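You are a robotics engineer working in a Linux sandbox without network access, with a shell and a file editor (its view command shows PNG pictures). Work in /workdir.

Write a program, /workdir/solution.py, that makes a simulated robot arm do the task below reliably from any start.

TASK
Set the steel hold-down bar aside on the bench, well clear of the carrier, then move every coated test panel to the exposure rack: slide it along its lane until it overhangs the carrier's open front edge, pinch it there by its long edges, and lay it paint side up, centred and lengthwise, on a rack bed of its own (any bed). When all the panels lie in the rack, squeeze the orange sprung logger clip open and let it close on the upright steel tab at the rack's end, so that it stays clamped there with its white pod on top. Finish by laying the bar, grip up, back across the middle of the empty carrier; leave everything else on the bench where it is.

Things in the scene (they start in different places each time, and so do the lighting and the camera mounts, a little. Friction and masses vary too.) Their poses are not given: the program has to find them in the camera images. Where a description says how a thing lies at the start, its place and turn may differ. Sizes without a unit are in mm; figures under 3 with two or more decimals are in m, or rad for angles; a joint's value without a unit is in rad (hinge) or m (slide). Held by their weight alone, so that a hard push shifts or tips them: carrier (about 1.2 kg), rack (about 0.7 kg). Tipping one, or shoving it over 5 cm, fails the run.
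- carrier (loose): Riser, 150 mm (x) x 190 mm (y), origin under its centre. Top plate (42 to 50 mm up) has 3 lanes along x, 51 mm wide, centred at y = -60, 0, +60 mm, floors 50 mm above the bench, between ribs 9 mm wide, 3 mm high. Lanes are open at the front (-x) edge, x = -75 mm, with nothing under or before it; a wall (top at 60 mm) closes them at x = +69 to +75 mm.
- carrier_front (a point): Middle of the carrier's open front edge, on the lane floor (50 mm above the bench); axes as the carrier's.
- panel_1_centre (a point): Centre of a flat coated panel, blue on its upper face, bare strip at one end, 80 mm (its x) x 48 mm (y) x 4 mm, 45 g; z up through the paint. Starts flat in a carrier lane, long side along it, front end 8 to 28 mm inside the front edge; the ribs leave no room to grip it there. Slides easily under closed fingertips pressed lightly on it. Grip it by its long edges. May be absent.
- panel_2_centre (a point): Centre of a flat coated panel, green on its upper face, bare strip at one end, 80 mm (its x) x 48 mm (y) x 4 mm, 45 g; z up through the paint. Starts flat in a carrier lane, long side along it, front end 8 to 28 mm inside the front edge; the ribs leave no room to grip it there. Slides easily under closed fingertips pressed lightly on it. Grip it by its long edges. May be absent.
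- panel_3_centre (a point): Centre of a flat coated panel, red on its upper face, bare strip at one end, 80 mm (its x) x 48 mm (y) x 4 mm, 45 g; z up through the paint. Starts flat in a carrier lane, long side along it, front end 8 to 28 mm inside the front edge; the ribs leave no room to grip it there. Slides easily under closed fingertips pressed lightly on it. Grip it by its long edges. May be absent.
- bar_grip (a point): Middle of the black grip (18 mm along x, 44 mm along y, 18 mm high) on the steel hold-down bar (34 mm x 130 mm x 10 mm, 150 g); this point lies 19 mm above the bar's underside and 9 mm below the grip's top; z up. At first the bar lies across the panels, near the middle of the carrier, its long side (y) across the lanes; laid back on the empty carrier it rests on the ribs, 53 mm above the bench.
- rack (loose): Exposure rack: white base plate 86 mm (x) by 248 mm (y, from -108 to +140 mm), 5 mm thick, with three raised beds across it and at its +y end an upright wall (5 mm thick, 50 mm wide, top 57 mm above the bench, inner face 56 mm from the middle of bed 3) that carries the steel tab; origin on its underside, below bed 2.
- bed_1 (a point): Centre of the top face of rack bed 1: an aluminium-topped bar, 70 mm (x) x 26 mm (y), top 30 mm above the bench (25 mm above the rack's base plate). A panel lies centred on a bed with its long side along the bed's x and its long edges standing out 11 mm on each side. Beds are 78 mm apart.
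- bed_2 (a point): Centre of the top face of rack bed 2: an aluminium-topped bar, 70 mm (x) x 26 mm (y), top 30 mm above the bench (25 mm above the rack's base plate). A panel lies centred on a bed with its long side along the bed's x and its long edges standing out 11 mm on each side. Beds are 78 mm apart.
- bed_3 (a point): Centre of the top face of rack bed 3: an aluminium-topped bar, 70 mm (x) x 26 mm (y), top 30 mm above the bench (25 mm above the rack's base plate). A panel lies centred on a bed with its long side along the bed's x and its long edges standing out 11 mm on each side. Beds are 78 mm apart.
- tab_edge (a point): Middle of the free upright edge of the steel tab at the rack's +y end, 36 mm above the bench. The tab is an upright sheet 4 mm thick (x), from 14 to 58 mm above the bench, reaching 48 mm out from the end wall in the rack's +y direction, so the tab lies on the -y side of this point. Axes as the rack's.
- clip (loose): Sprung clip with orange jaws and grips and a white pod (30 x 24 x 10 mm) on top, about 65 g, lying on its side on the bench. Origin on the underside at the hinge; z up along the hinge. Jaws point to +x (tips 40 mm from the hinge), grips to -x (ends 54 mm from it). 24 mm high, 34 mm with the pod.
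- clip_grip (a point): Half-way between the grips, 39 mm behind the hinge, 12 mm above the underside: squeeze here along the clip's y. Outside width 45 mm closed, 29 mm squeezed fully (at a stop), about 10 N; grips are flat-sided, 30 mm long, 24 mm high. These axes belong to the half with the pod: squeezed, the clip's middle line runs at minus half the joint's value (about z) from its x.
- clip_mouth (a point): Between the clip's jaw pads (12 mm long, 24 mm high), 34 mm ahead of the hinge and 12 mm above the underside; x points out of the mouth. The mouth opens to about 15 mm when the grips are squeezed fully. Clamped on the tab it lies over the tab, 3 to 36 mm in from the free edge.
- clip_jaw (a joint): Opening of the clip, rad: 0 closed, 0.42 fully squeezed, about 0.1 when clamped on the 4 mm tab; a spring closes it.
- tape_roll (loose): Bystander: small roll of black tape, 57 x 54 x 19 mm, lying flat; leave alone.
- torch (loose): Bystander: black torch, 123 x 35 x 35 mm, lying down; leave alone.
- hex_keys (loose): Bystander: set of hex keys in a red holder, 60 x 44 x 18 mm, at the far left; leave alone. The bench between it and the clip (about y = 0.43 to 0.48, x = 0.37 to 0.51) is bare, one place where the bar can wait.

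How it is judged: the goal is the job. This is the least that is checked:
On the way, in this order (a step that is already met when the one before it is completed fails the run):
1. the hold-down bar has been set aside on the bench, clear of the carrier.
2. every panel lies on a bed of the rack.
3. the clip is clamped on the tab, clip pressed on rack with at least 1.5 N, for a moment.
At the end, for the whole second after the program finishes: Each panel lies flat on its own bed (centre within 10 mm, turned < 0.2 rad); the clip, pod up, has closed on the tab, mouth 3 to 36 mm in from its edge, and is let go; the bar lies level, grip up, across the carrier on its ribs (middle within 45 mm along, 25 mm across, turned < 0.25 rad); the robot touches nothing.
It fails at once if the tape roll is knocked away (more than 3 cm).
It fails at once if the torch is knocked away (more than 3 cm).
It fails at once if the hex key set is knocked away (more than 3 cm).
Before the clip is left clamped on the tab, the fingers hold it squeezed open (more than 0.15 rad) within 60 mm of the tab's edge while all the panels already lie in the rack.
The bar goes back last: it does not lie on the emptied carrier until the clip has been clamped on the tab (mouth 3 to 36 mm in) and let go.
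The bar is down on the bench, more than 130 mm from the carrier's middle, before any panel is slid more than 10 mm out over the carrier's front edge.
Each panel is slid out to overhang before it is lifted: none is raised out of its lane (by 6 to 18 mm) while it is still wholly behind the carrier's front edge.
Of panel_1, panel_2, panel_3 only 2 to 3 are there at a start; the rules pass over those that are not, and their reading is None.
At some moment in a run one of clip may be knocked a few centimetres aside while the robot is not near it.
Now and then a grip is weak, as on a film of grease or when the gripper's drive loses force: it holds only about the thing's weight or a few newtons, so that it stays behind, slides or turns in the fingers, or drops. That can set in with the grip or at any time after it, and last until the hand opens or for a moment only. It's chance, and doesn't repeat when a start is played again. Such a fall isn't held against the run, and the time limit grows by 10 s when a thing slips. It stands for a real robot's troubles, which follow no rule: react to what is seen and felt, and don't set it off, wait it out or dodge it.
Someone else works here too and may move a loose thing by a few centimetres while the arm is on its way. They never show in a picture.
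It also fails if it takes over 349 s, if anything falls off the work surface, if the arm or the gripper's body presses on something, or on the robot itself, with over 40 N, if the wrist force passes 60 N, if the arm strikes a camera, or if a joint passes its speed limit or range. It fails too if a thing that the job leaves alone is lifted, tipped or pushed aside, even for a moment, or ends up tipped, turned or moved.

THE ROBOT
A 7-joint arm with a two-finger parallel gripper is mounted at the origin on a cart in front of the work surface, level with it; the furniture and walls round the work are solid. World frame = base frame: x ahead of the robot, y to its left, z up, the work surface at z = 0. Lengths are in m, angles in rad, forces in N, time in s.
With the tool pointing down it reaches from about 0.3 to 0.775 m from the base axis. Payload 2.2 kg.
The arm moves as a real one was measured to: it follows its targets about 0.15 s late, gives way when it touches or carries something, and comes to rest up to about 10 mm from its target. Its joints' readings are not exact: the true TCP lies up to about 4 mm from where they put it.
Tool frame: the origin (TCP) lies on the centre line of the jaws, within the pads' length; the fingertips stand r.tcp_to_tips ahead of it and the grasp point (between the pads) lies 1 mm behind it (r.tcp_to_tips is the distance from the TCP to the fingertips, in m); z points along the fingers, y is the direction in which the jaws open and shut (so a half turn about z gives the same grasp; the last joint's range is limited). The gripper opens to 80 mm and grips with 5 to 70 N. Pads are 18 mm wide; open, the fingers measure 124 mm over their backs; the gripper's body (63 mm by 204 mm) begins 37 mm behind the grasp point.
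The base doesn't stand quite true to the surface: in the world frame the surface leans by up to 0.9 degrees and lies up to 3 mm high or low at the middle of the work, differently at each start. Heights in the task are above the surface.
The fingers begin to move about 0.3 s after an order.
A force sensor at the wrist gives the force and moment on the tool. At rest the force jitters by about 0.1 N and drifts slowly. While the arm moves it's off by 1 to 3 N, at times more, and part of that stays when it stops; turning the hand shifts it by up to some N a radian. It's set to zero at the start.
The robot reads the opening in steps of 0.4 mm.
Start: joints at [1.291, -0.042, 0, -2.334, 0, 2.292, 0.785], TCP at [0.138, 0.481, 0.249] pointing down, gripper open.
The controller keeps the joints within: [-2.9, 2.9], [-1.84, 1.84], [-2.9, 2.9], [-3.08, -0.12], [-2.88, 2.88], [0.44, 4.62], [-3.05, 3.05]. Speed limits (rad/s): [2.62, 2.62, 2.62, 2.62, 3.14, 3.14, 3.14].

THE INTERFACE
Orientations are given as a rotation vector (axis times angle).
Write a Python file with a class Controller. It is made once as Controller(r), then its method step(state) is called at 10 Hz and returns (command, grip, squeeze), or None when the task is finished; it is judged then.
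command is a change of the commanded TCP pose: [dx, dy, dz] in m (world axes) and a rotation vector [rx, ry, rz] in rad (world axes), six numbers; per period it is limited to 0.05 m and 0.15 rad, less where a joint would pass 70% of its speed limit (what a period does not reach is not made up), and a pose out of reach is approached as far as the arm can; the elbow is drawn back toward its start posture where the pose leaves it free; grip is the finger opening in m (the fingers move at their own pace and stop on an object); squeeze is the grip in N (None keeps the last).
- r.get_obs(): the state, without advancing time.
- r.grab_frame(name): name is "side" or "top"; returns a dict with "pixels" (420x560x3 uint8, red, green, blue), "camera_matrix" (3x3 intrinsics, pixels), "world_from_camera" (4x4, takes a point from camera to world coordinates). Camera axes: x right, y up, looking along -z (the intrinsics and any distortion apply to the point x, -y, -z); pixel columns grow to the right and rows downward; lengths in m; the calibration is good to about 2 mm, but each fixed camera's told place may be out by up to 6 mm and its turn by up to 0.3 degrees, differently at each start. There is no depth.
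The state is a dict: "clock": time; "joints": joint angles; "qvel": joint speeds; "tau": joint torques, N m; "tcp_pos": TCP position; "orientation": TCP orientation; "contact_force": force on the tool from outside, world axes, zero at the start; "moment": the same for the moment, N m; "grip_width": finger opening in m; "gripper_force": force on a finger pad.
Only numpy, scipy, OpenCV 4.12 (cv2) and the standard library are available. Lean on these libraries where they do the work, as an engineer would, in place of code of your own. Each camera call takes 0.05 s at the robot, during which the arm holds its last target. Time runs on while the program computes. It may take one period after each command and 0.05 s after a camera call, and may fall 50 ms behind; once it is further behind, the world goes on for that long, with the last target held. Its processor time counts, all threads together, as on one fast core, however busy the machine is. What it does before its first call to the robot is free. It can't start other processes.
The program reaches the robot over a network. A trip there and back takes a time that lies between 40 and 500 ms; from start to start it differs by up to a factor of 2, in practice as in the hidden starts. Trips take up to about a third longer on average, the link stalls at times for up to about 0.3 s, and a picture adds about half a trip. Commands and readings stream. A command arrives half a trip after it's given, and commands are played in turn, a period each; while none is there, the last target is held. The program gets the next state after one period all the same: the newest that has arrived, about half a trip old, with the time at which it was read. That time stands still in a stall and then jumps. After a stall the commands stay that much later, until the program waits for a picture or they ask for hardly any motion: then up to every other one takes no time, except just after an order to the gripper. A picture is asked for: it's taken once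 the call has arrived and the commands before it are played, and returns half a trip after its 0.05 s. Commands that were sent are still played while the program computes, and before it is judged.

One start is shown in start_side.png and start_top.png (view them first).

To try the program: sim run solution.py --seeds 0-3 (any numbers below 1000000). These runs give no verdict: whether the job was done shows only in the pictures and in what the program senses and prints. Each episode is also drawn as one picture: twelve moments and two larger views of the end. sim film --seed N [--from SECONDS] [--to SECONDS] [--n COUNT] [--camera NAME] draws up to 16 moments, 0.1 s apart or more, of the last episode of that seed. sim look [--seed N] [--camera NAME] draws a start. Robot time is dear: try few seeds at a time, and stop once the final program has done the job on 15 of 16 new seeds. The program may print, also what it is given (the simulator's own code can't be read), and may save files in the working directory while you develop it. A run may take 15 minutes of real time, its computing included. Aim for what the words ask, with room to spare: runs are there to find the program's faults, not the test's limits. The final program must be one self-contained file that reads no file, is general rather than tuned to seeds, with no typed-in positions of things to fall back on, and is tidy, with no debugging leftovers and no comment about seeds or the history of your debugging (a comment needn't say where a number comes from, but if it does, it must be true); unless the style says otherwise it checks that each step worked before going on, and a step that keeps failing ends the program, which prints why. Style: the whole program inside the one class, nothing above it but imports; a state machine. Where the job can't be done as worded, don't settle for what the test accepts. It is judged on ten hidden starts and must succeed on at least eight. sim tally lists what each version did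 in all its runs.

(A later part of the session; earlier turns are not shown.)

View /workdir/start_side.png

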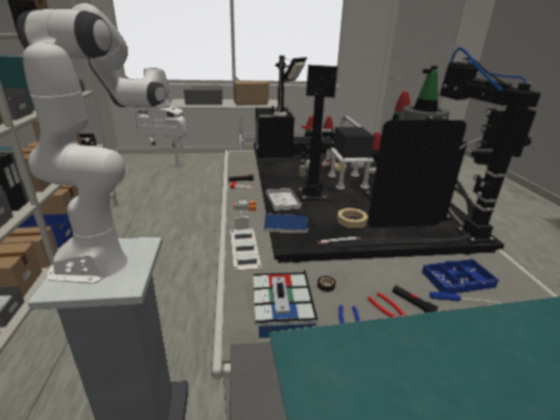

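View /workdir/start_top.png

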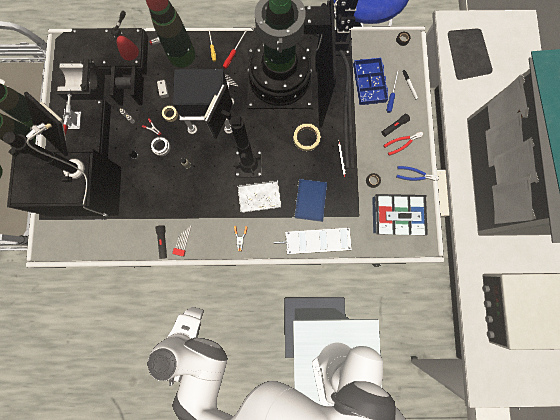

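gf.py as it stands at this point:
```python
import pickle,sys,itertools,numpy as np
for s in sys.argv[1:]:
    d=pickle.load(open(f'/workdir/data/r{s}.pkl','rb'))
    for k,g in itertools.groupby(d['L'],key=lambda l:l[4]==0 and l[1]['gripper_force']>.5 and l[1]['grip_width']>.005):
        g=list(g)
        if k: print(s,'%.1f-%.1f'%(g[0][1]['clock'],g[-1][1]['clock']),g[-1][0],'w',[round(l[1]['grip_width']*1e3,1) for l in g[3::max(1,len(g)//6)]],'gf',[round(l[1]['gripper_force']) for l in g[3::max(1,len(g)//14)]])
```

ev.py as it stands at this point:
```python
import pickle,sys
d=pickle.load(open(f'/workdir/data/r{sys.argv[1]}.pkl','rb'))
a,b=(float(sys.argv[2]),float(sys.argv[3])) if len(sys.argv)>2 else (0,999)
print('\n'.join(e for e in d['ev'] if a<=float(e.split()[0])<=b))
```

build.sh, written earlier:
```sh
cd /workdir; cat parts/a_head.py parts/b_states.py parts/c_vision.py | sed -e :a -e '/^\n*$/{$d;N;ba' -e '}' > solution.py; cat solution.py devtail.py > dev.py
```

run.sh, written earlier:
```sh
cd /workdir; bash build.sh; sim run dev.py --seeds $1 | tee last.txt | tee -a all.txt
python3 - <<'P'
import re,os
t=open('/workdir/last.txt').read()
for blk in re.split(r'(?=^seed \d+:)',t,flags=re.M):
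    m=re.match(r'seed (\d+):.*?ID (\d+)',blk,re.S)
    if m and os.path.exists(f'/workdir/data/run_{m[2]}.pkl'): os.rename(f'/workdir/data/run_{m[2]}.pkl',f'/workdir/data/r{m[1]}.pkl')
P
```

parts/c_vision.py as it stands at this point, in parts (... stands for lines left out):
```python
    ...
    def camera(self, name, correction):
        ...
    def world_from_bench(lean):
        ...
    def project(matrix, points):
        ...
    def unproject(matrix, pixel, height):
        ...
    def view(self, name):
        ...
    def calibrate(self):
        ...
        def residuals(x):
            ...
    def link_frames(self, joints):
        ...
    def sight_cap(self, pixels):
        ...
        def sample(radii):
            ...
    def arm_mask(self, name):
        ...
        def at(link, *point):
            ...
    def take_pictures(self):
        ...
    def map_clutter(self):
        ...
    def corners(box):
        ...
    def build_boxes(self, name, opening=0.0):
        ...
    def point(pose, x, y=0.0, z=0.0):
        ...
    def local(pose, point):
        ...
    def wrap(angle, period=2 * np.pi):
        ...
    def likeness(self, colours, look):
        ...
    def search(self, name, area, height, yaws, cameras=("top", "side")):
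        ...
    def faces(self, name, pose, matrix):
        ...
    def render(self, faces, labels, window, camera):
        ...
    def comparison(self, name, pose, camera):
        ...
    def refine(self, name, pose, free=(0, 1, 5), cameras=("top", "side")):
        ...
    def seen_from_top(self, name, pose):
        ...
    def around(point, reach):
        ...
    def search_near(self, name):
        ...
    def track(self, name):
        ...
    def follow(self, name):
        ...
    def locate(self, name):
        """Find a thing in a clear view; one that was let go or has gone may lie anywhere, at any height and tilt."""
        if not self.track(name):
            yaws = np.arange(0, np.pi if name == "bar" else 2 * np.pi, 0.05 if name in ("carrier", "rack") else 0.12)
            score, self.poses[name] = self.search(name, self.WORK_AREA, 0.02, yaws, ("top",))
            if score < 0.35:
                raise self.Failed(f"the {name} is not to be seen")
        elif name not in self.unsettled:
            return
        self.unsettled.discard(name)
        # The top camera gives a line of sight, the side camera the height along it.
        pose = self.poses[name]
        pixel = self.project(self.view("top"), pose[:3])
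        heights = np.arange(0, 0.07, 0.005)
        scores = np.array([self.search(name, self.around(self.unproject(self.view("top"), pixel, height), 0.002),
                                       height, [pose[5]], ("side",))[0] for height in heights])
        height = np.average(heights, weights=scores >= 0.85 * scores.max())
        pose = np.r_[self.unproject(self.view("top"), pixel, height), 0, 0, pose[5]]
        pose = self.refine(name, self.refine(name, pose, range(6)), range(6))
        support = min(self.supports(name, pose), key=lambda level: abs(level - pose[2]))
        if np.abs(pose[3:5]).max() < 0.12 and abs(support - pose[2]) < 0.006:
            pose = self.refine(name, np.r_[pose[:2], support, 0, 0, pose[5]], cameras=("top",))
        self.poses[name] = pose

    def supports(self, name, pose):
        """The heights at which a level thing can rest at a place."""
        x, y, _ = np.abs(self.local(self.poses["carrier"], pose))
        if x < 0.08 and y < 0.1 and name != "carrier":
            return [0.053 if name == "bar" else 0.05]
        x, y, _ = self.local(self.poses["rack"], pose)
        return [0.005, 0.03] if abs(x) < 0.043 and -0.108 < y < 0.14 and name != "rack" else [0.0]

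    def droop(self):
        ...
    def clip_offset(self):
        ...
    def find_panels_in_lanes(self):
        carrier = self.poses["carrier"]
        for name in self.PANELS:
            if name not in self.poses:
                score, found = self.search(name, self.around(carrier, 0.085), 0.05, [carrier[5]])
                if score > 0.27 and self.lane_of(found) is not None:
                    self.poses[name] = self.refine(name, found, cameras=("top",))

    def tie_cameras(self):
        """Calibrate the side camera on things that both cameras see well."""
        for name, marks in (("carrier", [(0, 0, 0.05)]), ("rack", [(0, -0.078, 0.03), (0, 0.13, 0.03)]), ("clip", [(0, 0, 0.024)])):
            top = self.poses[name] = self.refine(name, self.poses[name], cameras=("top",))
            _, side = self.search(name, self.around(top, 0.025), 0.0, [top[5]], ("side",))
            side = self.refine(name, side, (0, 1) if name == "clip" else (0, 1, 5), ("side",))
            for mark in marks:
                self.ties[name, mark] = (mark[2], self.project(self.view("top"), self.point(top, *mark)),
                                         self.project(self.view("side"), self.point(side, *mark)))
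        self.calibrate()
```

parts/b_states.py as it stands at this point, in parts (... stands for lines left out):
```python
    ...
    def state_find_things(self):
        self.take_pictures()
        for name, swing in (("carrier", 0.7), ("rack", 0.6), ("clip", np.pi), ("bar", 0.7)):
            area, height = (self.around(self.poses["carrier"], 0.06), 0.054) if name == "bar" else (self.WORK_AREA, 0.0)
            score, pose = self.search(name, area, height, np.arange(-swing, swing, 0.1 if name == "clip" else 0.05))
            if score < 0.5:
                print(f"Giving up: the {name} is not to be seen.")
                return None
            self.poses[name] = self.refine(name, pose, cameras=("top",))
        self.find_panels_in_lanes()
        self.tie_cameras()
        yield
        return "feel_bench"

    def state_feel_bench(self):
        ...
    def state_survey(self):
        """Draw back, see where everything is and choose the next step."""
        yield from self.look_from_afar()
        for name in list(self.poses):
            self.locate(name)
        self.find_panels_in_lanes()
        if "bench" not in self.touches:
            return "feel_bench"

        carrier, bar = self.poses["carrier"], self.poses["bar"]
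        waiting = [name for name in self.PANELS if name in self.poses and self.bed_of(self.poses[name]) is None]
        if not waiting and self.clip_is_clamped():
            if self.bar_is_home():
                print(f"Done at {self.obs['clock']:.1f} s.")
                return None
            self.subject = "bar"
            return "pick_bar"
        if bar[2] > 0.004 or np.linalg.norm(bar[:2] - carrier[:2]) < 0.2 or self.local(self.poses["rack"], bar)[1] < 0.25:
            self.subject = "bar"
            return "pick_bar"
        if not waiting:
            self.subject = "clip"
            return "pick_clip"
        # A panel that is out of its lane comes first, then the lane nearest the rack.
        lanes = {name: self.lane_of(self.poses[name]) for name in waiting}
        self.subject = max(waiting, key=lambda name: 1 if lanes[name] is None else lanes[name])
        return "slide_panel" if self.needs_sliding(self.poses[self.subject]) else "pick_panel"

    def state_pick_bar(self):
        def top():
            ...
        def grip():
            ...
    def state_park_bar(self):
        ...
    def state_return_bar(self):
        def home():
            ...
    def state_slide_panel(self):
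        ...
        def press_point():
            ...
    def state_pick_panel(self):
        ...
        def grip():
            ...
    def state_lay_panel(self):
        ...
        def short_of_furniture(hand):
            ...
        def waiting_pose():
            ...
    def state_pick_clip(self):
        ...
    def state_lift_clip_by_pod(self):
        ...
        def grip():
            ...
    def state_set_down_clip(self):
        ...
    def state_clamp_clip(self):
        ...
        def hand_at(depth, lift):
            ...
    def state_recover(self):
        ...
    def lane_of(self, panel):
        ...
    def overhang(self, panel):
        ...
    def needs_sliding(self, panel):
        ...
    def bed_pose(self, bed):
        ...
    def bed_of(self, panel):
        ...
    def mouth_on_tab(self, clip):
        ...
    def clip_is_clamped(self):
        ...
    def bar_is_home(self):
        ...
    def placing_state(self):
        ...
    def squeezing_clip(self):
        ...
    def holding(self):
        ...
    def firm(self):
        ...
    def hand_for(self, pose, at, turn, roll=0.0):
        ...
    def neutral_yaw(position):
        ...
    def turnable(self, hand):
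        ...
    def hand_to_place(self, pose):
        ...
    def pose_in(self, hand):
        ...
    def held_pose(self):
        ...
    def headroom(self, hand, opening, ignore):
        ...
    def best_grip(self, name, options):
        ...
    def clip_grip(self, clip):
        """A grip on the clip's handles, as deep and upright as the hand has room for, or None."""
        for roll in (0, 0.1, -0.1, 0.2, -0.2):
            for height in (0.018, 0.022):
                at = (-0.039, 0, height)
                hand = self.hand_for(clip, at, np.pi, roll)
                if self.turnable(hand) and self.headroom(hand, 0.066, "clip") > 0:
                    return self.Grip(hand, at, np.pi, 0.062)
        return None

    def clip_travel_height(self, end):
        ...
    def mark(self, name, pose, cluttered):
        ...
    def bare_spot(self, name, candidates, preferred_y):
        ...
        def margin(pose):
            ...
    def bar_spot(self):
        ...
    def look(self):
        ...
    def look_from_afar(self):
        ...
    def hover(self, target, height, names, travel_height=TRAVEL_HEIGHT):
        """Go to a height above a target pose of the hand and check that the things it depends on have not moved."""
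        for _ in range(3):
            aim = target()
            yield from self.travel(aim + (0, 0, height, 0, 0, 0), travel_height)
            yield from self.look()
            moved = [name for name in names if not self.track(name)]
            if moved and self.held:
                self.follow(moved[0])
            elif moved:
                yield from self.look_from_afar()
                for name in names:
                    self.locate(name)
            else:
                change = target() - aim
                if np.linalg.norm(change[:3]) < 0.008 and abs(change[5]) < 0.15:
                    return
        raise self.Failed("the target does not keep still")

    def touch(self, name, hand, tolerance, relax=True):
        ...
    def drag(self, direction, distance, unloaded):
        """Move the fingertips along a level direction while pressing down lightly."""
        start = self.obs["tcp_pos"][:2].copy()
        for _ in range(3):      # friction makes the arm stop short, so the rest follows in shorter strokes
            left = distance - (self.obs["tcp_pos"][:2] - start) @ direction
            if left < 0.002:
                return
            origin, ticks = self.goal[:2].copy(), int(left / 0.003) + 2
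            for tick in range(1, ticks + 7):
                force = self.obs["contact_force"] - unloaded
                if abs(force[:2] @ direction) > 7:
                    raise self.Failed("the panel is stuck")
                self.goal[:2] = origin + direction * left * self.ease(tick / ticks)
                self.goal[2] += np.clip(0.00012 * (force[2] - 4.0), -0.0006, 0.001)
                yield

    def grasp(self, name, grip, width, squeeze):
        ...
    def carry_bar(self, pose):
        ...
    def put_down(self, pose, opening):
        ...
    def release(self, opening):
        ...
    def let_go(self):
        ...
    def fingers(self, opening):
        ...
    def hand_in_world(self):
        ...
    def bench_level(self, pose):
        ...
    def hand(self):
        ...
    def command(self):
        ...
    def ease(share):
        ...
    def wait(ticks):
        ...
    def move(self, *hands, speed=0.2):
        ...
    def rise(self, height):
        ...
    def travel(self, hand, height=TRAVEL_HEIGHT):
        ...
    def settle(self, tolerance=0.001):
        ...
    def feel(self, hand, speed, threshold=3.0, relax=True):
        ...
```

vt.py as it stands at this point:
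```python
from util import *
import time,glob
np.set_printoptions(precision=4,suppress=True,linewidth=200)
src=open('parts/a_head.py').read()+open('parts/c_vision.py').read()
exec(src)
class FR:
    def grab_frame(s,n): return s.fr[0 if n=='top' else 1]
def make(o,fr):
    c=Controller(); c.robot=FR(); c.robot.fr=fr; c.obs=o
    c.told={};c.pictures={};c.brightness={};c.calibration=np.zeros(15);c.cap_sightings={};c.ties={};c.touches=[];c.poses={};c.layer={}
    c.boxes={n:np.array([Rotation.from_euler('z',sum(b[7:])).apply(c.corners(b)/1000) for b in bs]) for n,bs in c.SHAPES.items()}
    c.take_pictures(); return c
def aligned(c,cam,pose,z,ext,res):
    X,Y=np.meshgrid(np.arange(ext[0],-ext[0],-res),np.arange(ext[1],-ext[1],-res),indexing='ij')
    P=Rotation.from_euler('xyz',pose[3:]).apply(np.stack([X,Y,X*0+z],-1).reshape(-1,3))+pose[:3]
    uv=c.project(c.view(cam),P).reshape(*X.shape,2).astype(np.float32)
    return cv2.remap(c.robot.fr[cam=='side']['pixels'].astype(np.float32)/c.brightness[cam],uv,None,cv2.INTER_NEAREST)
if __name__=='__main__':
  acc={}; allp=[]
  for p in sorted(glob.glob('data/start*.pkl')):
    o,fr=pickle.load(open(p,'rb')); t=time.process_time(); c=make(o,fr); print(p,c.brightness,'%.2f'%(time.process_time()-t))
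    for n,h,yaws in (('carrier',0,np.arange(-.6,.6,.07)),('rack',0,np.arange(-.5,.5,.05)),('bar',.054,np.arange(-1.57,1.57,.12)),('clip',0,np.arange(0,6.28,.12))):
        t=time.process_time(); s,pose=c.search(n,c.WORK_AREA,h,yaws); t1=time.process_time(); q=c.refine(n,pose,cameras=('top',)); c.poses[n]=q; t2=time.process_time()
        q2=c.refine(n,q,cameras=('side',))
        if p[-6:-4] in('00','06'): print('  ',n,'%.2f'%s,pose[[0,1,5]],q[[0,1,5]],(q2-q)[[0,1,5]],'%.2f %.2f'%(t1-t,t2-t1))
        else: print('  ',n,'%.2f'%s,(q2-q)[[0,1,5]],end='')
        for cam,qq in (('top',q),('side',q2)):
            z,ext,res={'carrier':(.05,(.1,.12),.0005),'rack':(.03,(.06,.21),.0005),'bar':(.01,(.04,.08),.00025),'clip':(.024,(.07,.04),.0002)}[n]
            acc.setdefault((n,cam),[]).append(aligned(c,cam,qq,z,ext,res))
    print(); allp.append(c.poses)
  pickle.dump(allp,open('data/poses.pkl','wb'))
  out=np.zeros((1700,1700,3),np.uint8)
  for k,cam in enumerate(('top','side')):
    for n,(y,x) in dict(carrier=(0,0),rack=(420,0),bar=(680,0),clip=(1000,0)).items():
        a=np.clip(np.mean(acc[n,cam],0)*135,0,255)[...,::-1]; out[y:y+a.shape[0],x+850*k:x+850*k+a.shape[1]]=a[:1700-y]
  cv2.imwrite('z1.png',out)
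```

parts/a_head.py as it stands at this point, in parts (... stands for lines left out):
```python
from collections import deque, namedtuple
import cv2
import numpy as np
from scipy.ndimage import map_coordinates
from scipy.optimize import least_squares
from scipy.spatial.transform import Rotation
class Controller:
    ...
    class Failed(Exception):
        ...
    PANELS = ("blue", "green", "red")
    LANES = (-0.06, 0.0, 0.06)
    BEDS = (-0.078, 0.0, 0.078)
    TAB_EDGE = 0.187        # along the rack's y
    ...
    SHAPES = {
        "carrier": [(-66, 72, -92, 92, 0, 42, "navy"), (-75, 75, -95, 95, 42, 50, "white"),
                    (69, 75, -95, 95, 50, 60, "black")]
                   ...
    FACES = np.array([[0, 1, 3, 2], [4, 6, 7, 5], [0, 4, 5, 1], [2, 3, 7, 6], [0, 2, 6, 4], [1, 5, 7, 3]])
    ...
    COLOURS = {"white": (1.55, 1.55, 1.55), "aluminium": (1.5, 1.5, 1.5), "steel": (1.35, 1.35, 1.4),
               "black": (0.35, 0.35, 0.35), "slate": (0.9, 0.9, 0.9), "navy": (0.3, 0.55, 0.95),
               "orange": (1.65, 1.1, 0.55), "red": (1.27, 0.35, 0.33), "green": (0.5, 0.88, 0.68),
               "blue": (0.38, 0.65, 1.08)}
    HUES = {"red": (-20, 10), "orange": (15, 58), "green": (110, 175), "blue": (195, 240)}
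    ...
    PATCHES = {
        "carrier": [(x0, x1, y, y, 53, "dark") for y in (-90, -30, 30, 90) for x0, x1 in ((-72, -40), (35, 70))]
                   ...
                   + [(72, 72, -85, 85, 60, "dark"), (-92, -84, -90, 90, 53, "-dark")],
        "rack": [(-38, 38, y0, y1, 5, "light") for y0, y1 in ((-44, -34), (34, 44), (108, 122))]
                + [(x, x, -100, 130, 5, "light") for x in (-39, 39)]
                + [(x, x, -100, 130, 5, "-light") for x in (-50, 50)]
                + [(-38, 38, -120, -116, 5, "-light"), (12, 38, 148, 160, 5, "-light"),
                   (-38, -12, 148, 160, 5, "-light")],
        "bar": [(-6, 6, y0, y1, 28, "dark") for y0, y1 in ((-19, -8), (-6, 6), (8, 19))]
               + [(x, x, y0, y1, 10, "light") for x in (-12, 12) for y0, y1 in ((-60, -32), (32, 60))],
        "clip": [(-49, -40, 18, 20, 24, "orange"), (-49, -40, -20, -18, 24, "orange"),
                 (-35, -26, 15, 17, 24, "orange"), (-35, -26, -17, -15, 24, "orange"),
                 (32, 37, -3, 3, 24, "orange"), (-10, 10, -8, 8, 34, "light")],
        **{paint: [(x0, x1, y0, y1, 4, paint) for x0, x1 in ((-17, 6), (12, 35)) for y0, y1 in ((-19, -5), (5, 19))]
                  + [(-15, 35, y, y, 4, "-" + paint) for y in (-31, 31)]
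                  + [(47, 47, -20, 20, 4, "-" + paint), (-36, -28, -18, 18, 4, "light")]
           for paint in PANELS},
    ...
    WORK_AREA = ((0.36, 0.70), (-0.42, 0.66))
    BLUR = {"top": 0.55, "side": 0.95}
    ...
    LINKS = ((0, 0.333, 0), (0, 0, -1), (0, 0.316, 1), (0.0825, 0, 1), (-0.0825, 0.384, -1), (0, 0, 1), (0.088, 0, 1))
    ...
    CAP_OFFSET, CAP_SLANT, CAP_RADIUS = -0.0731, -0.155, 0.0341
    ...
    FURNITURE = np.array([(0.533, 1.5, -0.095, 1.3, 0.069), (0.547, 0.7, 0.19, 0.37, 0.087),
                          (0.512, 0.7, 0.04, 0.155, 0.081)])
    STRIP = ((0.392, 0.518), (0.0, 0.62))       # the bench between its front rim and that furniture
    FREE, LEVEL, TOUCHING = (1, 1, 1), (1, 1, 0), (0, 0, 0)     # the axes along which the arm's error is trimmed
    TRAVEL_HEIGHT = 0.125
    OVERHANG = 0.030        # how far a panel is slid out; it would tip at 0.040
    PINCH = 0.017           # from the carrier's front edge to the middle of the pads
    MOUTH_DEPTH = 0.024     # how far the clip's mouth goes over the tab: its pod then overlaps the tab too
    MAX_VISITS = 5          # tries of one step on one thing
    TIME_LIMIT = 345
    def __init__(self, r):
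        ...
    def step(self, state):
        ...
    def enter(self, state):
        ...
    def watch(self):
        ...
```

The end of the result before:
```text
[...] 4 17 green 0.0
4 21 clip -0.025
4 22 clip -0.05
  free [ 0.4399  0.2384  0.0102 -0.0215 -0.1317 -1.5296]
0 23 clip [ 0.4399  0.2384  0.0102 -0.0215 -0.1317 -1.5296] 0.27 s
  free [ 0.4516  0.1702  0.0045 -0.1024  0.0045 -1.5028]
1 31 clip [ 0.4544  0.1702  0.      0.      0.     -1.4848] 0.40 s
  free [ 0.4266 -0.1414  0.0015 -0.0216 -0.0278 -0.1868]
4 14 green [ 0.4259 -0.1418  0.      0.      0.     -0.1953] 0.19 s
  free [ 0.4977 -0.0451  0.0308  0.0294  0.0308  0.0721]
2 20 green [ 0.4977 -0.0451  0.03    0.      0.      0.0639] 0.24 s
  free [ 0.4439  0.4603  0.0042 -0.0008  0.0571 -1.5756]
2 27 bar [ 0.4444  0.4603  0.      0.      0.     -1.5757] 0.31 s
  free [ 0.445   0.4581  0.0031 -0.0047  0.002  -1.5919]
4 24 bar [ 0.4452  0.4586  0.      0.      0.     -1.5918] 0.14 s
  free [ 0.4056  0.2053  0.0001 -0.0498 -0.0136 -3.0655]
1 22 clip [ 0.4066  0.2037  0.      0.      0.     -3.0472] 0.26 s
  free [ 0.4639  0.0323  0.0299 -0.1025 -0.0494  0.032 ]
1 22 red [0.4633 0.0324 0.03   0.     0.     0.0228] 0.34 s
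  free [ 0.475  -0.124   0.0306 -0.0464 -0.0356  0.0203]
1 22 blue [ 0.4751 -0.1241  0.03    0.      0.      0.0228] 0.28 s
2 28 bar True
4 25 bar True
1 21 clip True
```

```bash
cd /workdir; sed -i 's/np.abs(pose\[3:5\]).max() < 0.12 and abs(support - pose\[2\]) < 0.006/np.abs(pose[3:5]).max() < 0.16 and abs(support - pose[2]) < 0.007/' parts/c_vision.py; time bash run.sh 1-4; python3 gf.py 1 2 3 4;  for s in 1 2 3 4; do echo == $s; python3 ev.py $s | grep 'clip\|droop\|LOC' | grep -v 'track'; done
```

```text
seed 1: ran (206.08 s, 5.19 s of it while the program computed)
  peaks (forces smoothed over 0.04 s; joint_speed as a share of its limit): {'wrist_N': 11.91, 'joint_speed': 0.41}; upsets: ['clip knocked at 35.9 s']
  printed:
    ID 96191549
    Done at 203.1 s.
seed 2: ran (164.74 s, 3.73 s of it while the program computed)
  peaks (forces smoothed over 0.04 s; joint_speed as a share of its limit): {'wrist_N': 11.2, 'joint_speed': 0.4}; upsets: ['rack was moved 19 mm at 12.2 s', 'clip knocked at 42.5 s']
  printed:
    ID 97720965
    61.5 s: the grip on red is weak; gripping again.
    94.7 s: the grip on green is weak; gripping again.
    Done at 162.2 s.
seed 3: ran (195.49 s, 4.98 s of it while the program computed)
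  peaks (forces smoothed over 0.04 s; joint_speed as a share of its limit): {'wrist_N': 12.94, 'joint_speed': 0.39}; upsets: ['rack was moved 25 mm at 12.5 s', 'clip knocked at 35.1 s']
  printed:
    ID 92985921
    Done at 192.7 s.
seed 4: ran (160.91 s, 3.53 s of it while the program computed)
  peaks (forces smoothed over 0.04 s; joint_speed as a share of its limit): {'wrist_N': 10.8, 'joint_speed': 0.41}
  printed:
    ID 96749142
    Done at 158.3 s.
seed 1 drawn, picture: /workdir/pics/film_26_1.png
seed 2 drawn, picture: /workdir/pics/film_26_2.png
seed 3 drawn, picture: /workdir/pics/film_26_3.png
seed 4 drawn, picture: /workdir/pics/film_26_4.png
4 run
1 28.4-38.8 park_bar w [17.8, 17.8, 17.8, 17.8, 17.8, 17.8] gf [45, 45, 45, 45, 45, 45, 45, 45, 45, 45, 45, 45, 45, 45, 45]
1 63.9-72.7 lay_panel w [47.2, 47.2, 47.2, 47.2, 47.2, 47.2] gf [40, 40, 40, 40, 40, 40, 40, 40, 40, 40, 40, 40, 40, 40, 40]
1 94.4-103.2 lay_panel w [47.2, 47.2, 47.2, 47.2, 47.2, 47.2] gf [40, 40, 40, 40, 40, 40, 40, 40, 40, 40, 40, 40, 40, 40, 40]
1 125.2-135.6 lay_panel w [47.2, 47.2, 47.2, 47.2, 47.2, 47.2] gf [40, 40, 40, 40, 40, 40, 40, 40, 40, 40, 40, 40, 40, 40, 40]
1 150.1-163.5 clamp_clip w [28.4, 28.4, 28.4, 28.4, 28.4, 28.4, 28.4] gf [27, 27, 27, 27, 27, 27, 27, 27, 27, 27, 27, 27, 27, 27, 27, 27]
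1 186.2-197.7 return_bar w [17.8, 17.8, 17.8, 17.8, 17.8, 17.8] gf [45, 45, 45, 45, 45, 45, 45, 45, 45, 45, 45, 45, 45, 45, 45, 45]
2 27.2-37.4 park_bar w [17.8, 17.8, 17.8, 17.8, 17.8, 17.8] gf [45, 45, 45, 45, 45, 45, 45, 45, 45, 45, 45, 45, 45, 45, 45]
2 61.0-61.4 pick_panel w [48.0, 48.0] gf [6, 6]
2 63.0-72.5 lay_panel w [47.2, 47.2, 47.2, 47.2, 47.2, 47.2] gf [40, 40, 40, 40, 40, 40, 40, 40, 40, 40, 40, 40, 40, 40]
2 94.2-94.6 pick_panel w [48.0, 48.0] gf [2, 1]
2 96.3-105.6 lay_panel w [47.2, 47.2, 47.2, 47.2, 47.2, 47.2, 47.2] gf [40, 40, 40, 40, 40, 40, 40, 40, 40, 40, 40, 40, 40, 40, 40, 40]
2 119.7-131.6 clamp_clip w [30.2, 30.2, 30.2, 30.2, 30.2, 30.2] gf [26, 26, 26, 26, 26, 26, 26, 26, 26, 26, 26, 26, 26, 26]
2 145.3-157.3 return_bar w [17.8, 17.8, 17.8, 17.8, 17.8, 17.8] gf [45, 45, 45, 45, 45, 45, 45, 45, 45, 45, 45, 45, 45, 45]
3 28.2-38.3 park_bar w [17.8, 17.8, 17.8, 17.8, 17.8, 17.8] gf [45, 45, 45, 45, 45, 45, 45, 45, 45, 45, 45, 45, 45, 45, 45]
3 62.8-71.2 lay_panel w [47.2, 47.2, 47.2, 47.2, 47.2, 47.2] gf [40, 40, 40, 40, 40, 40, 40, 40, 40, 40, 40, 40, 40, 40]
3 94.4-103.2 lay_panel w [47.2, 47.2, 47.2, 47.2, 47.2, 47.2, 47.2] gf [40, 40, 40, 40, 40, 40, 40, 40, 40, 40, 40, 40, 40, 40, 40]
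3 125.8-134.2 lay_panel w [47.2, 47.2, 47.2, 47.2, 47.2, 47.2] gf [40, 40, 40, 40, 40, 40, 40, 40, 40, 40, 40, 40, 40, 40]
3 149.6-161.8 clamp_clip w [30.2, 30.2, 30.2, 30.2, 30.2, 30.2] gf [26, 26, 26, 26, 26, 26, 26, 26, 26, 26, 26, 26, 26, 26]
3 175.9-187.3 return_bar w [17.8, 17.8, 17.8, 17.8, 17.8, 17.8] gf [45, 45, 45, 45, 45, 45, 45, 45, 45, 45, 45, 45, 45, 45, 45, 45]
4 27.6-38.1 park_bar w [17.8, 17.8, 17.8, 17.8, 17.8, 17.8, 17.8] gf [45, 45, 45, 45, 45, 45, 45, 45, 45, 45, 45, 45, 45, 45, 45]
4 62.7-71.5 lay_panel w [47.2, 47.2, 47.2, 47.2, 47.2, 47.2] gf [40, 40, 40, 40, 40, 40, 40, 40, 40, 40, 40, 40, 40, 40, 40]
4 93.6-101.8 lay_panel w [47.2, 47.2, 47.2, 47.2, 47.2, 47.2] gf [40, 40, 40, 40, 40, 40, 40, 40, 40, 40, 40, 40, 40, 40, 40, 40, 40]
4 116.3-127.3 clamp_clip w [27.6, 27.6, 27.6, 27.6, 27.6, 27.6] gf [28, 28, 28, 28, 28, 28, 28, 28, 28, 28, 28, 28, 28, 28, 28]
4 141.3-153.2 return_bar w [17.8, 17.8, 17.8, 17.8, 17.8, 17.8, 17.8] gf [45, 45, 45, 45, 45, 45, 45, 45, 45, 45, 45, 45, 45, 45]
== 1
43.5    LOC bar [ 0.4448  0.4713  0.      0.      0.     -1.5665] 
66.3    droop -0.025
77.2    LOC red [0.4596 0.032  0.03   0.     0.     0.0951] ('rack-local', array([ 0.9, 77.1, 30. ]))
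96.8    droop 0.012
107.5    LOC green [ 0.4681 -0.0455  0.03    0.      0.      0.0938] ('rack-local', array([ 0.5, -0.9, 30. ]))
127.8    droop -0.000
140.6    LOC blue [ 0.4762 -0.1234  0.03    0.      0.      0.0746] ('rack-local', array([ -0.6, -78.8,  30. ]))
140.6 -> pick_clip clip
146.1    grasp clip [ 0.436  0.196  0.018 -0.1   -0.     0.043] [-0.039  0.     0.018] 0.062
151.7 -> clamp_clip clip
156.7    droop -0.038
156.7    clip_offset -0.0005
164.9 -> survey clip
170.2    free fit clip [ 0.4445  0.1513  0.0354 -0.0045  0.0802 -1.4369]
170.2    LOC clip [ 0.4445  0.1513  0.0354 -0.0045  0.0802 -1.4369] ('mouth', array([-0.1, 23.8, 44.7]))
203.1    LOC bar [ 0.5116 -0.2913  0.053   0.      0.     -0.0117] 
== 2
41.8    LOC bar [ 0.4412  0.4697  0.      0.      0.     -1.5646] 
65.2    droop -0.013
77.3    LOC red [0.4882 0.0347 0.03   0.     0.     0.0641] ('rack-local', array([-0.9,  1.8, 30. ]))
98.5    droop -0.000
110.3    LOC green [ 0.4911 -0.0435  0.03    0.      0.      0.0433] ('rack-local', array([ -2.9, -76.1,  30. ]))
110.3 -> pick_clip clip
115.8    grasp clip [ 0.47   0.271  0.018 -0.2    0.     0.358] [-0.039  0.     0.018] 0.062
120.9 -> clamp_clip clip
125.3    droop -0.113
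125.3    clip_offset -0.0032
132.7 -> survey clip
137.1    free fit clip [ 0.4735  0.2262  0.0302 -0.0653 -0.2767 -1.493 ]
137.1    LOC clip [ 0.4735  0.2262  0.0302 -0.0653 -0.2767 -1.493 ] ('mouth', array([-2.8, 21.8, 51. ]))
162.2    LOC bar [ 0.4744 -0.2395  0.053   0.      0.     -0.2696] 
== 3
42.7    LOC bar [ 0.4443  0.4693  0.      0.      0.     -1.5653] 
65.1    droop 0.037
76.6    LOC red [ 0.4511  0.1337  0.03    0.      0.     -0.0399] ('rack-local', array([-0.1, 76.9, 30. ]))
96.8    droop 0.037
108.0    LOC green [ 0.4475  0.0557  0.03    0.      0.     -0.0452] ('rack-local', array([-0.4, -1.2, 30. ]))
128.2    droop 0.025
138.5    LOC blue [ 0.4446 -0.0221  0.03    0.      0.     -0.0593] ('rack-local', array([ -0.4, -79. ,  30. ]))
138.5 -> pick_clip clip
144.2    grasp clip [ 0.454  0.294  0.018 -0.2    0.     0.308] [-0.039  0.     0.018] 0.062
151.1 -> clamp_clip clip
156.0    droop -0.075
156.0    clip_offset -0.0021
163.0 -> survey clip
167.5    free fit clip [ 0.454   0.253   0.0306  0.0097 -0.0917 -1.5917]
167.5    LOC clip [ 0.454   0.253   0.0306  0.0097 -0.0917 -1.5917] ('mouth', array([-0.9, 23. , 45.6]))
192.7    LOC bar [ 0.4548 -0.2209  0.053   0.      0.     -0.1187] 
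== 4
43.5    LOC bar [ 0.445   0.4694  0.      0.      0.     -1.5748] 
65.0    droop -0.000
76.3    LOC red [ 0.4356  0.0534  0.03    0.      0.     -0.1024] ('rack-local', array([ 1.2, -0. , 30. ]))
96.1    droop 0.012
106.3    LOC green [ 0.4278 -0.025   0.03    0.      0.     -0.1088] ('rack-local', array([  0.5, -78.6,  30. ]))
106.3 -> pick_clip clip
112.2    grasp clip [0.447 0.323 0.018 0.    0.    0.607] [-0.039  0.     0.018] 0.062
117.6 -> clamp_clip clip
121.1    droop -0.050
121.1    clip_offset 0.0001
128.5 -> survey clip
133.0    free fit clip [ 0.4486  0.2478  0.0309 -0.0455 -0.0885 -1.6597]
133.0    LOC clip [ 0.4486  0.2478  0.0309 -0.0455 -0.0885 -1.6597] ('mouth', array([-1. , 24.8, 45.8]))
158.3    LOC bar [ 0.5288 -0.2413  0.053   0.      0.     -0.275 ] 

real	2m41.034s
user	0m0.067s
sys	0m0.028s
```

```bash
cd /workdir; python3 ev.py 1 | grep -v pic\ | cut -c1-130 | sed -n '1,45p'; python3 ev.py 1 164 204; python3 - <<'E'
import cv2,numpy as np
t=[]
for s in (1,2,3,4):
    a=cv2.imread(f'/workdir/pics/film_26_{s}.png')
    t.append(np.hstack([cv2.resize(a[880:990,200:500],None,fx=3.2,fy=3.2,interpolation=cv2.INTER_CUBIC),cv2.resize(a[870:980,820:960],None,fx=3.2,fy=3.2,interpolation=cv2.INTER_CUBIC)]))
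cv2.imwrite('/workdir/z1.png',np.vstack(t))
E
```

View /workdir/z1.png

```text
1.9 -> feel_bench None
9.8    touch err 4.5
14.9 -> pick_bar bar
18.6    track bar True 0.68 side [0. 0. 0.] 
22.2    touch err 0.7
22.9    grasp bar [ 0.501 -0.292  0.075  0.     0.     1.535] [0.    0.    0.021] 0.046
29.6 -> park_bar bar
38.9    release [ 4.468e-01  4.713e-01  1.000e-04  1.600e-03 -1.400e-03 -1.576e+00] False [-2.1 -0.4  1.7]
39.7 -> survey bar
43.5    track clip True 0.96 top [-14.7 -20.1 -89.3] 
43.5    track bar True 0.90 top [-1.9 -0.  12.3] 
43.5    free fit bar [ 0.4441  0.4709  0.0037 -0.0312  0.0275 -1.5591]
43.5    LOC bar [ 0.4448  0.4713  0.      0.      0.     -1.5665] 
43.5 -> slide_panel red
50.5    track red True 0.73 side [-0.4  0.5  4.7] overhang -13.6
53.9    touch err -0.2
57.8 -> pick_panel red
59.5    track red True 0.79 side [ 0.  -1.4 -9.8] overhang 30.0
59.5    grasp red [ 0.42  -0.23   0.053  0.     0.    -0.014] [-0.027  0.     0.003] 0.068
66.3    droop -0.025
66.3 -> lay_panel red
72.8    release [ 0.4595  0.033   0.0291 -0.0027 -0.0036  0.1138] False [-2.5  0.1  4.9]
73.5 -> survey red
77.2    track red True 1.00 top [  0.2  -0.9 -15. ] ('rack-local', array([ 0.9, 77.1, 29.1]))
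77.2    free fit red [ 0.4599  0.032   0.031  -0.1139 -0.0267  0.1008]
77.2    LOC red [0.4596 0.032  0.03   0.     0.     0.0951] ('rack-local', array([ 0.9, 77.1, 30. ]))
77.2 -> slide_panel green
81.3    track green True 0.63 side [ -0.   -0.5 -21.5] overhang -17.5
84.5    touch err 0.2
88.5 -> pick_panel green
90.1    track green True 0.74 side [  0.6  -0.6 -11.1] overhang 29.4
90.1    grasp green [ 0.419 -0.29   0.053  0.     0.    -0.013] [-0.028  0.     0.003] 0.068
96.8    droop 0.012
96.8 -> lay_panel green
103.3    release [ 0.4675 -0.0448  0.0288 -0.0019  0.0016  0.1129] False [-3.8 -0.   8.8]
104.0 -> survey green
107.5    track green True 0.99 top [  0.7  -0.9 -15.5] ('rack-local', array([ 0.5, -1.1, 28.8]))
107.5    free fit green [ 0.4683 -0.0454  0.0306 -0.0161 -0.0116  0.0872]
107.5    LOC green [ 0.4681 -0.0455  0.03    0.      0.      0.0938] ('rack-local', array([ 0.5, -0.9, 30. ]))
107.5 -> slide_panel blue
111.7    track blue True 0.60 side [ -0.2  -0.5 -16.4] overhang -12.7
115.1    touch err 0.4
119.1 -> pick_panel blue
120.8    track blue True 0.72 side [-0.2 -0.9 -1.5] overhang 30.2
120.8    grasp blue [ 0.418 -0.35   0.053  0.     0.    -0.013] [-0.027  0.     0.003] 0.068
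164.9 -> survey clip
170.2 pic 22
170.2    track clip True 0.88 top [ 0.2  0.8 27.4] ('mouth', array([ 0.3, 25.2, 50.4]))
170.2    free fit clip [ 0.4445  0.1513  0.0354 -0.0045  0.0802 -1.4369]
170.2    LOC clip [ 0.4445  0.1513  0.0354 -0.0045  0.0802 -1.4369] ('mouth', array([-0.1, 23.8, 44.7]))
170.2 -> pick_bar bar
175.1 pic 23
175.1    track bar False 0.33 side [0. 0. 0.] 
178.8 pic 24
178.8    track bar True 0.90 top [-0.   0.  -1.6] 
182.5 pic 25
182.5    track bar True 0.33 side [0. 0. 0.] 
182.5    grasp bar [0.445 0.471 0.021 0.    0.    0.003] [0.    0.    0.021] 0.046
187.3 -> return_bar bar
195.0 pic 26
197.8    release [ 0.5114 -0.2921  0.053   0.0012 -0.0012 -0.0021] False [0.2 0.7 2. ]
198.7 -> survey bar
203.1 pic 27
203.1    track bar True 0.95 top [ 0.2  0.9 -6.7] 
203.1    free fit bar [ 0.5122 -0.2914  0.0535 -0.0287 -0.0501 -0.0238]
203.1    LOC bar [ 0.5116 -0.2913  0.053   0.      0.     -0.0117] 
203.1 -> None bar
```

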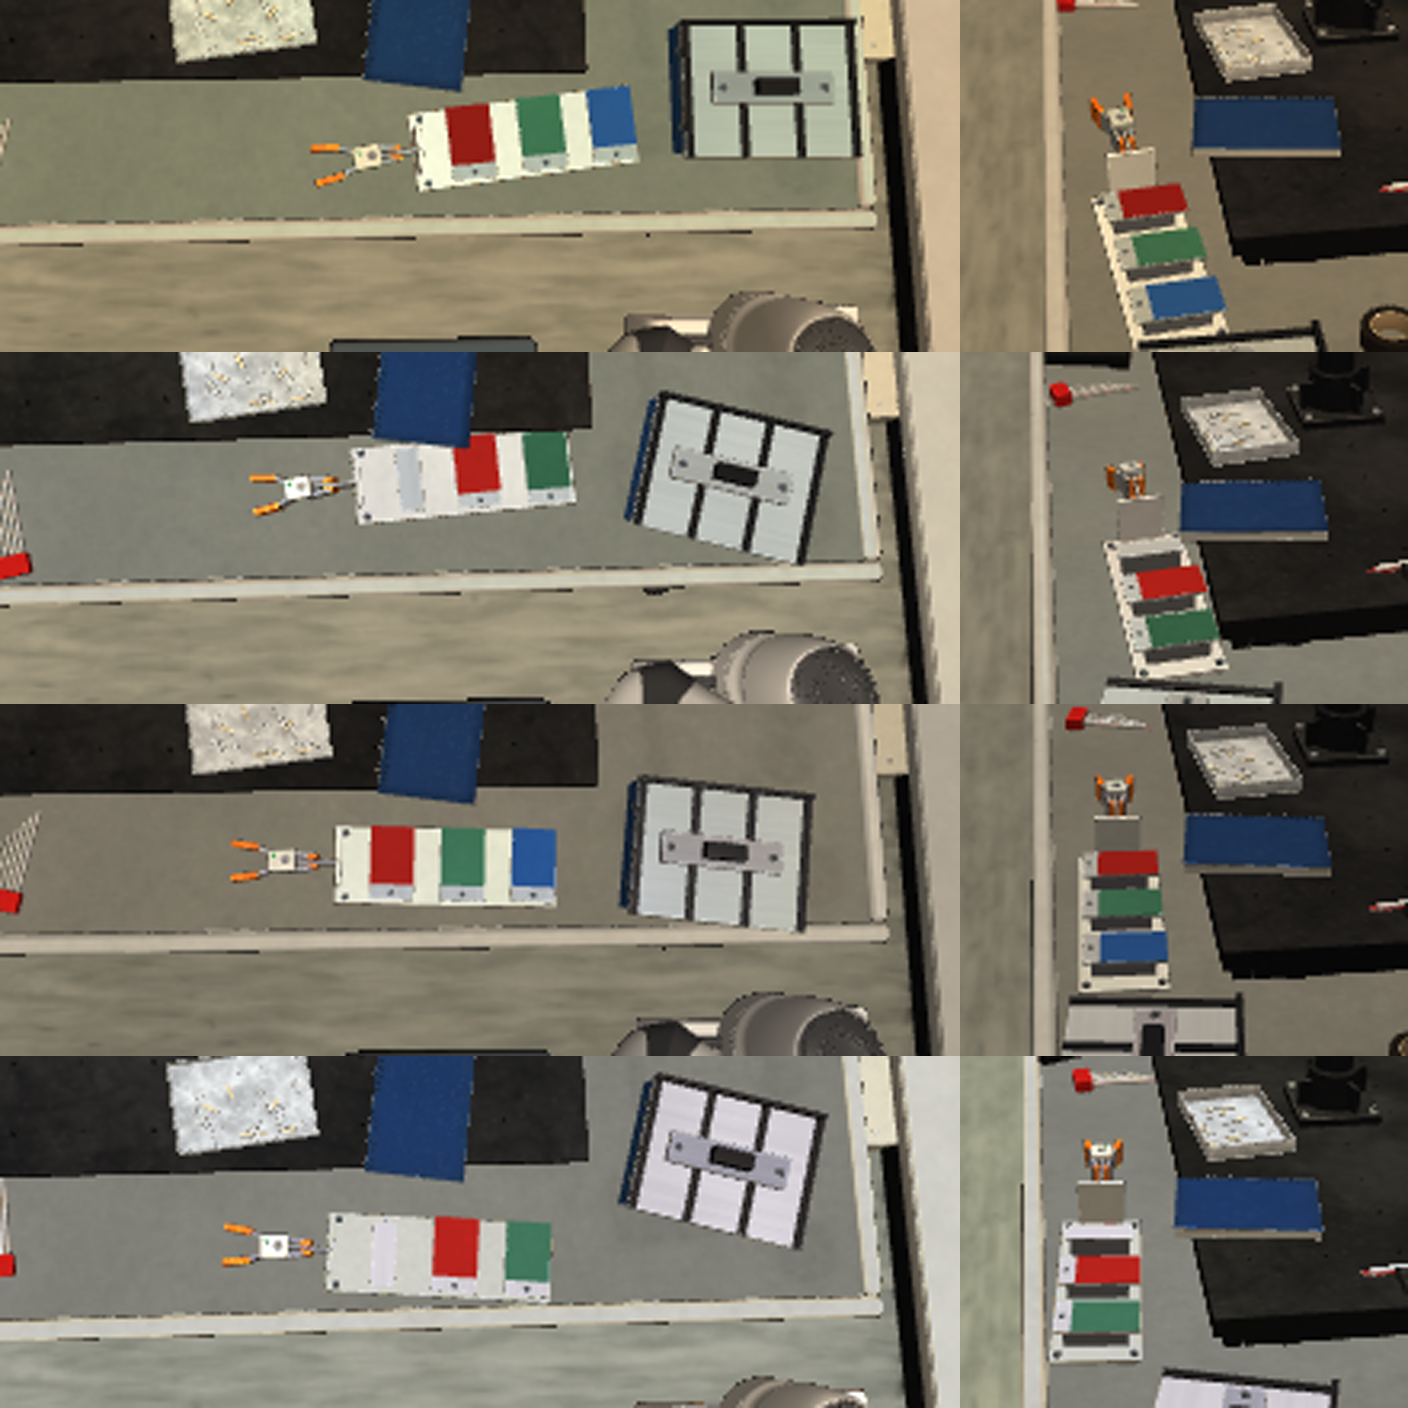

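```bash
cd /workdir; python3 - <<'E'
b=open('parts/b_states.py').read()
b=b.replace('''        for roll in (0, 0.1, -0.1, 0.2, -0.2):
            for height in (0.018, 0.022):
''','''        beside, depth, _ = self.mouth_on_tab(clip)
        on_tab = abs(beside) < 0.006 and depth > -0.004     # then it cannot be moved by its pod instead
        for roll in (0, 0.1, -0.1) + (0.2, -0.2, 0.3, -0.3) * bool(on_tab):
            for height in (0.018, 0.0235):
''')
b=b.replace('''        for _ in range(3):
            aim = target()
            yield from self.travel(aim + (0, 0, height, 0, 0, 0), travel_height)
            yield from self.look()
            moved = [name for name in names if not self.track(name)]
            if moved and self.held:
                self.follow(moved[0])
            elif moved:
                yield from self.look_from_afar()
                for name in names:
                    self.locate(name)
            else:
                change = target() - aim
                if np.linalg.norm(change[:3]) < 0.008 and abs(change[5]) < 0.15:
                    return
''','''        for _ in range(3):
            aim = target()
            yield from self.travel(aim + (0, 0, height, 0, 0, 0), travel_height)
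            yield from self.look()
            doubtful = [name for name in names if not self.track(name)]
            if doubtful and self.held:
                self.follow(doubtful[0])
            elif doubtful:
                yield from self.look_from_afar()
                self.locate_all()
                yield from self.travel(target() + (0, 0, height, 0, 0, 0), travel_height)
            change = target() - aim
            if np.linalg.norm(change[:3]) < 0.008 and abs(self.wrap(change[5], np.pi)) < 0.15:
                return
''')
b=b.replace('''        for name in list(self.poses):
            self.locate(name)
        self.find_panels_in_lanes()
''','''        self.locate_all()
''')
b=b.replace('''        if not waiting:
            self.subject = "clip"''','''        if ("bar", 0) not in self.ties:
            self.tie_cameras("bar", [(0, 0, 0.02)])
        if not waiting:
            self.subject = "clip"''')
b=b.replace("        self.tie_cameras()\n",'''        self.tie_cameras("carrier", [(0, 0, 0.05)])
        self.tie_cameras("rack", [(0, -0.078, 0.03), (0, 0.13, 0.03)])
        self.tie_cameras("clip", [(0, 0, 0.024)])
''')
open('parts/b_states.py','w').write(b)
v=open('parts/c_vision.py').read()
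v=v[:v.index("    def tie_cameras(")]+'''    def tie_cameras(self, name, marks):
        """Calibrate the side camera on some points of a thing that lies on the bench in clear view."""
        top = self.poses[name] = self.refine(name, self.poses[name], cameras=("top",))
        _, side = self.search(name, self.around(top, 0.025), 0.0, [top[5]], ("side",))
        side = self.refine(name, side, (0, 1, 5) if name in ("carrier", "rack") else (0, 1), ("side",))
        for index, mark in enumerate(marks):
            self.ties[name, index] = (mark[2], self.project(self.view("top"), self.point(top, *mark)),
                                      self.project(self.view("side"), self.point(side, *mark)))
        self.calibrate()

'''
v=v.replace('''    def supports(''','''    def locate_all(self):
        for name in list(self.poses):
            self.locate(name)
        self.find_panels_in_lanes()

    def supports(''')
v=v.replace("np.abs(pose[3:5]).max() < 0.16 and","np.abs(pose[3:5]).max() < (0.22 if name in self.PANELS else 0.16) and")
v=v.replace('''            score, self.poses[name] = self.search(name, self.WORK_AREA, 0.02, yaws, ("top",))
            if score < 0.35:
                raise self.Failed(f"the {name} is not to be seen")
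''','''            score, found = self.search(name, self.WORK_AREA, 0.02, yaws, ("top",))
            if score < 0.4:
                raise self.Failed(f"the {name} is not to be seen")
            self.poses[name] = found
''')
open('parts/c_vision.py','w').write(v)
h=open('parts/a_head.py').read()
h=h.replace('''((-60, -32), (32, 60))],''','''((-60, -32), (32, 60))]
               + [(-6, 6, y, y, 28, "-dark") for y in (-34, 34)],''')
open('parts/a_head.py','w').write(h)
E
cat > inject.py <<'E'

Dev=Controller
class Controller(Dev):
    def step(s,st):
        r=Dev.step(s,st)
        if r is None: return r
        if not hasattr(s,'plan'):
            g=np.random.default_rng(s.id+SALT); s.cnt={}; s.op=0
            s.plan={('lay_panel',int(g.integers(1,3))):int(g.integers(4,28)),
                    (str(g.choice(['park_bar','return_bar'])),1):int(g.integers(10,55)),('clamp_clip',1):int(g.integers(5,45))}
            s.plan={k:v for k,v in s.plan.items() if any(w in k[0] for w in WHAT)}
            print('plan',s.plan); s.prev=None
        if s.state!=s.prev: s.cnt[s.state]=s.cnt.get(s.state,0)+1; s.tick=0; s.prev=s.state
        s.tick+=1
        if s.plan.get((s.state,s.cnt[s.state]))==s.tick and s.held: s.op=4; s.w=s.held.width+(.0015 if s.held.name!='clip' else .03); s.say('INJECT',st['tcp_pos'].round(3))
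        if s.op: s.op-=1; return r[0],s.w,r[2]
        return r
E
cat > runi.sh <<'E'
cd /workdir; bash build.sh; (cat dev.py; echo "SALT=$2; WHAT='$3'.split(',')"; cat inject.py) > dev_drop.py; sed 's/bash build.sh; sim run dev.py/sim run dev_drop.py/' run.sh > /tmp/r.sh; bash /tmp/r.sh $1
E
time bash runi.sh 5-8 0 panel,bar,clip; for s in 5 6 7 8; do echo == $s; python3 ev.py $s | grep 'INJECT\|LOC\|recover' | cut -c1-150; done
```

```text
seed 5: ran (109.65 s, 3.56 s of it while the program computed)
  peaks (forces smoothed over 0.04 s; joint_speed as a share of its limit): {'wrist_N': 10.94, 'joint_speed': 0.36}; upsets: ['clip knocked at 20.5 s']
  printed:
    ID 96891596
    plan {('lay_panel', 2): 6, ('return_bar', 1): 39, ('clamp_clip', 1): 37}
    94.4 s, lay_panel (green): it slipped out of the fingers
    98.2 s, pick_panel (green): the hand has no room to grip it
    100.7 s, pick_panel (green): the hand has no room to grip it
    102.9 s, pick_panel (green): the hand has no room to grip it
    105.0 s, pick_panel (green): the hand has no room to grip it
    Giving up: pick_panel keeps failing (green).
seed 6: ran (109.15 s, 3.71 s of it while the program computed)
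  peaks (forces smoothed over 0.04 s; joint_speed as a share of its limit): {'wrist_N': 6.63, 'joint_speed': 0.37}; upsets: ['clip knocked at 7.7 s']
  printed:
    ID 98264703
    plan {('lay_panel', 2): 20, ('park_bar', 1): 13, ('clamp_clip', 1): 6}
    31.0 s, park_bar (bar): it slipped out of the fingers
    45.6 s, pick_bar (bar): the fingers closed to 1 mm, not 18 mm
    64.1 s, pick_bar (bar): the fingers closed to 0 mm, not 18 mm
    83.1 s, pick_bar (bar): the fingers closed to 1 mm, not 18 mm
    102.3 s, pick_bar (bar): the fingers closed to 0 mm, not 18 mm
    Giving up: pick_bar keeps failing (bar).
seed 7: ran (119.71 s, 4.17 s of it while the program computed)
  peaks (forces smoothed over 0.04 s; joint_speed as a share of its limit): {'wrist_N': 10.72, 'joint_speed': 0.38}; upsets: ['clip knocked at 13.6 s']
  printed:
    ID 95972894
    plan {('lay_panel', 2): 16, ('return_bar', 1): 38, ('clamp_clip', 1): 16}
    102.7 s, lay_panel (green): it slipped out of the fingers
    106.0 s, pick_panel (green): the hand has no room to grip it
    109.1 s, pick_panel (green): the hand has no room to grip it
    111.7 s, pick_panel (green): the hand has no room to grip it
    114.3 s, pick_panel (green): the hand has no room to grip it
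    Giving up: pick_panel keeps failing (green).
seed 8: ran (83.37 s, 2.99 s of it while the program computed)
  peaks (forces smoothed over 0.04 s; joint_speed as a share of its limit): {'wrist_N': 10.87, 'joint_speed': 0.38}; upsets: ['rack was moved 16 mm at 13.2 s', 'clip knocked at 24.6 s']
  printed:
    ID 91760895
    plan {('lay_panel', 1): 6, ('return_bar', 1): 29, ('clamp_clip', 1): 44}
    67.3 s, lay_panel (red): it slipped out of the fingers
    71.2 s, pick_panel (red): the hand has no room to grip it
    73.7 s, pick_panel (red): the hand has no room to grip it
    76.1 s, pick_panel (red): the hand has no room to grip it
    78.4 s, pick_panel (red): the hand has no room to grip it
    Giving up: pick_panel keeps failing (red).
seed 5 drawn, picture: /workdir/pics/film_30_5.png
seed 6 drawn, picture: /workdir/pics/film_30_6.png
seed 7 drawn, picture: /workdir/pics/film_30_7.png
seed 8 drawn, picture: /workdir/pics/film_30_8.png
4 run
== 5
41.1    LOC bar [ 0.4462  0.4502  0.      0.      0.     -1.3249] 
73.6    LOC red [ 0.4641  0.0849  0.03    0.      0.     -0.1242] ('rack-local', array([-0. , -0.7, 30. ]))
93.5 INJECT [ 0.429 -0.186  0.067]
94.4 -> recover green
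98.5    LOC green [ 0.4547 -0.0551  0.      0.      0.     -0.2903] ('rack-local', array([   5.4, -141. ,    0. ]))
98.5 -> recover green
101.0 -> recover green
103.2 -> recover green
105.3 -> recover green
== 6
29.9 INJECT [ 0.526 -0.213  0.111]
31.0 -> recover bar
35.7    LOC bar [ 0.5413  0.1921  0.0671  0.1022 -0.2343  2.1442] 
45.6 -> recover bar
64.1 -> recover bar
83.1 -> recover bar
102.3 -> recover bar
== 7
44.6    LOC bar [ 0.4457  0.4571  0.      0.      0.     -1.5667] 
78.4    LOC red [ 0.4561 -0.0061  0.03    0.      0.     -0.136 ] ('rack-local', array([ 1.2, 78.3, 30. ]))
101.6 INJECT [ 0.432 -0.175  0.069]
102.7 -> recover green
106.5    LOC green [ 0.4456 -0.0416  0.005   0.      0.     -0.0413] ('rack-local', array([-5.3, 42.1,  5. ]))
106.5 -> recover green
109.6 -> recover green
112.2 -> recover green
114.7 -> recover green
== 8
43.7    LOC bar [ 0.4442  0.4703  0.      0.      0.     -1.5621] 
66.3 INJECT [ 0.435 -0.192  0.072]
67.3 -> recover red
71.5    LOC red [ 0.4613 -0.0518  0.005   0.      0.      0.0047] ('rack-local', array([  4.5, -39.7,   5. ]))
71.5 -> recover red
74.1 -> recover red
76.4 -> recover red
78.8 -> recover red

real	1m58.578s
user	0m0.073s
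sys	0m0.039s
```

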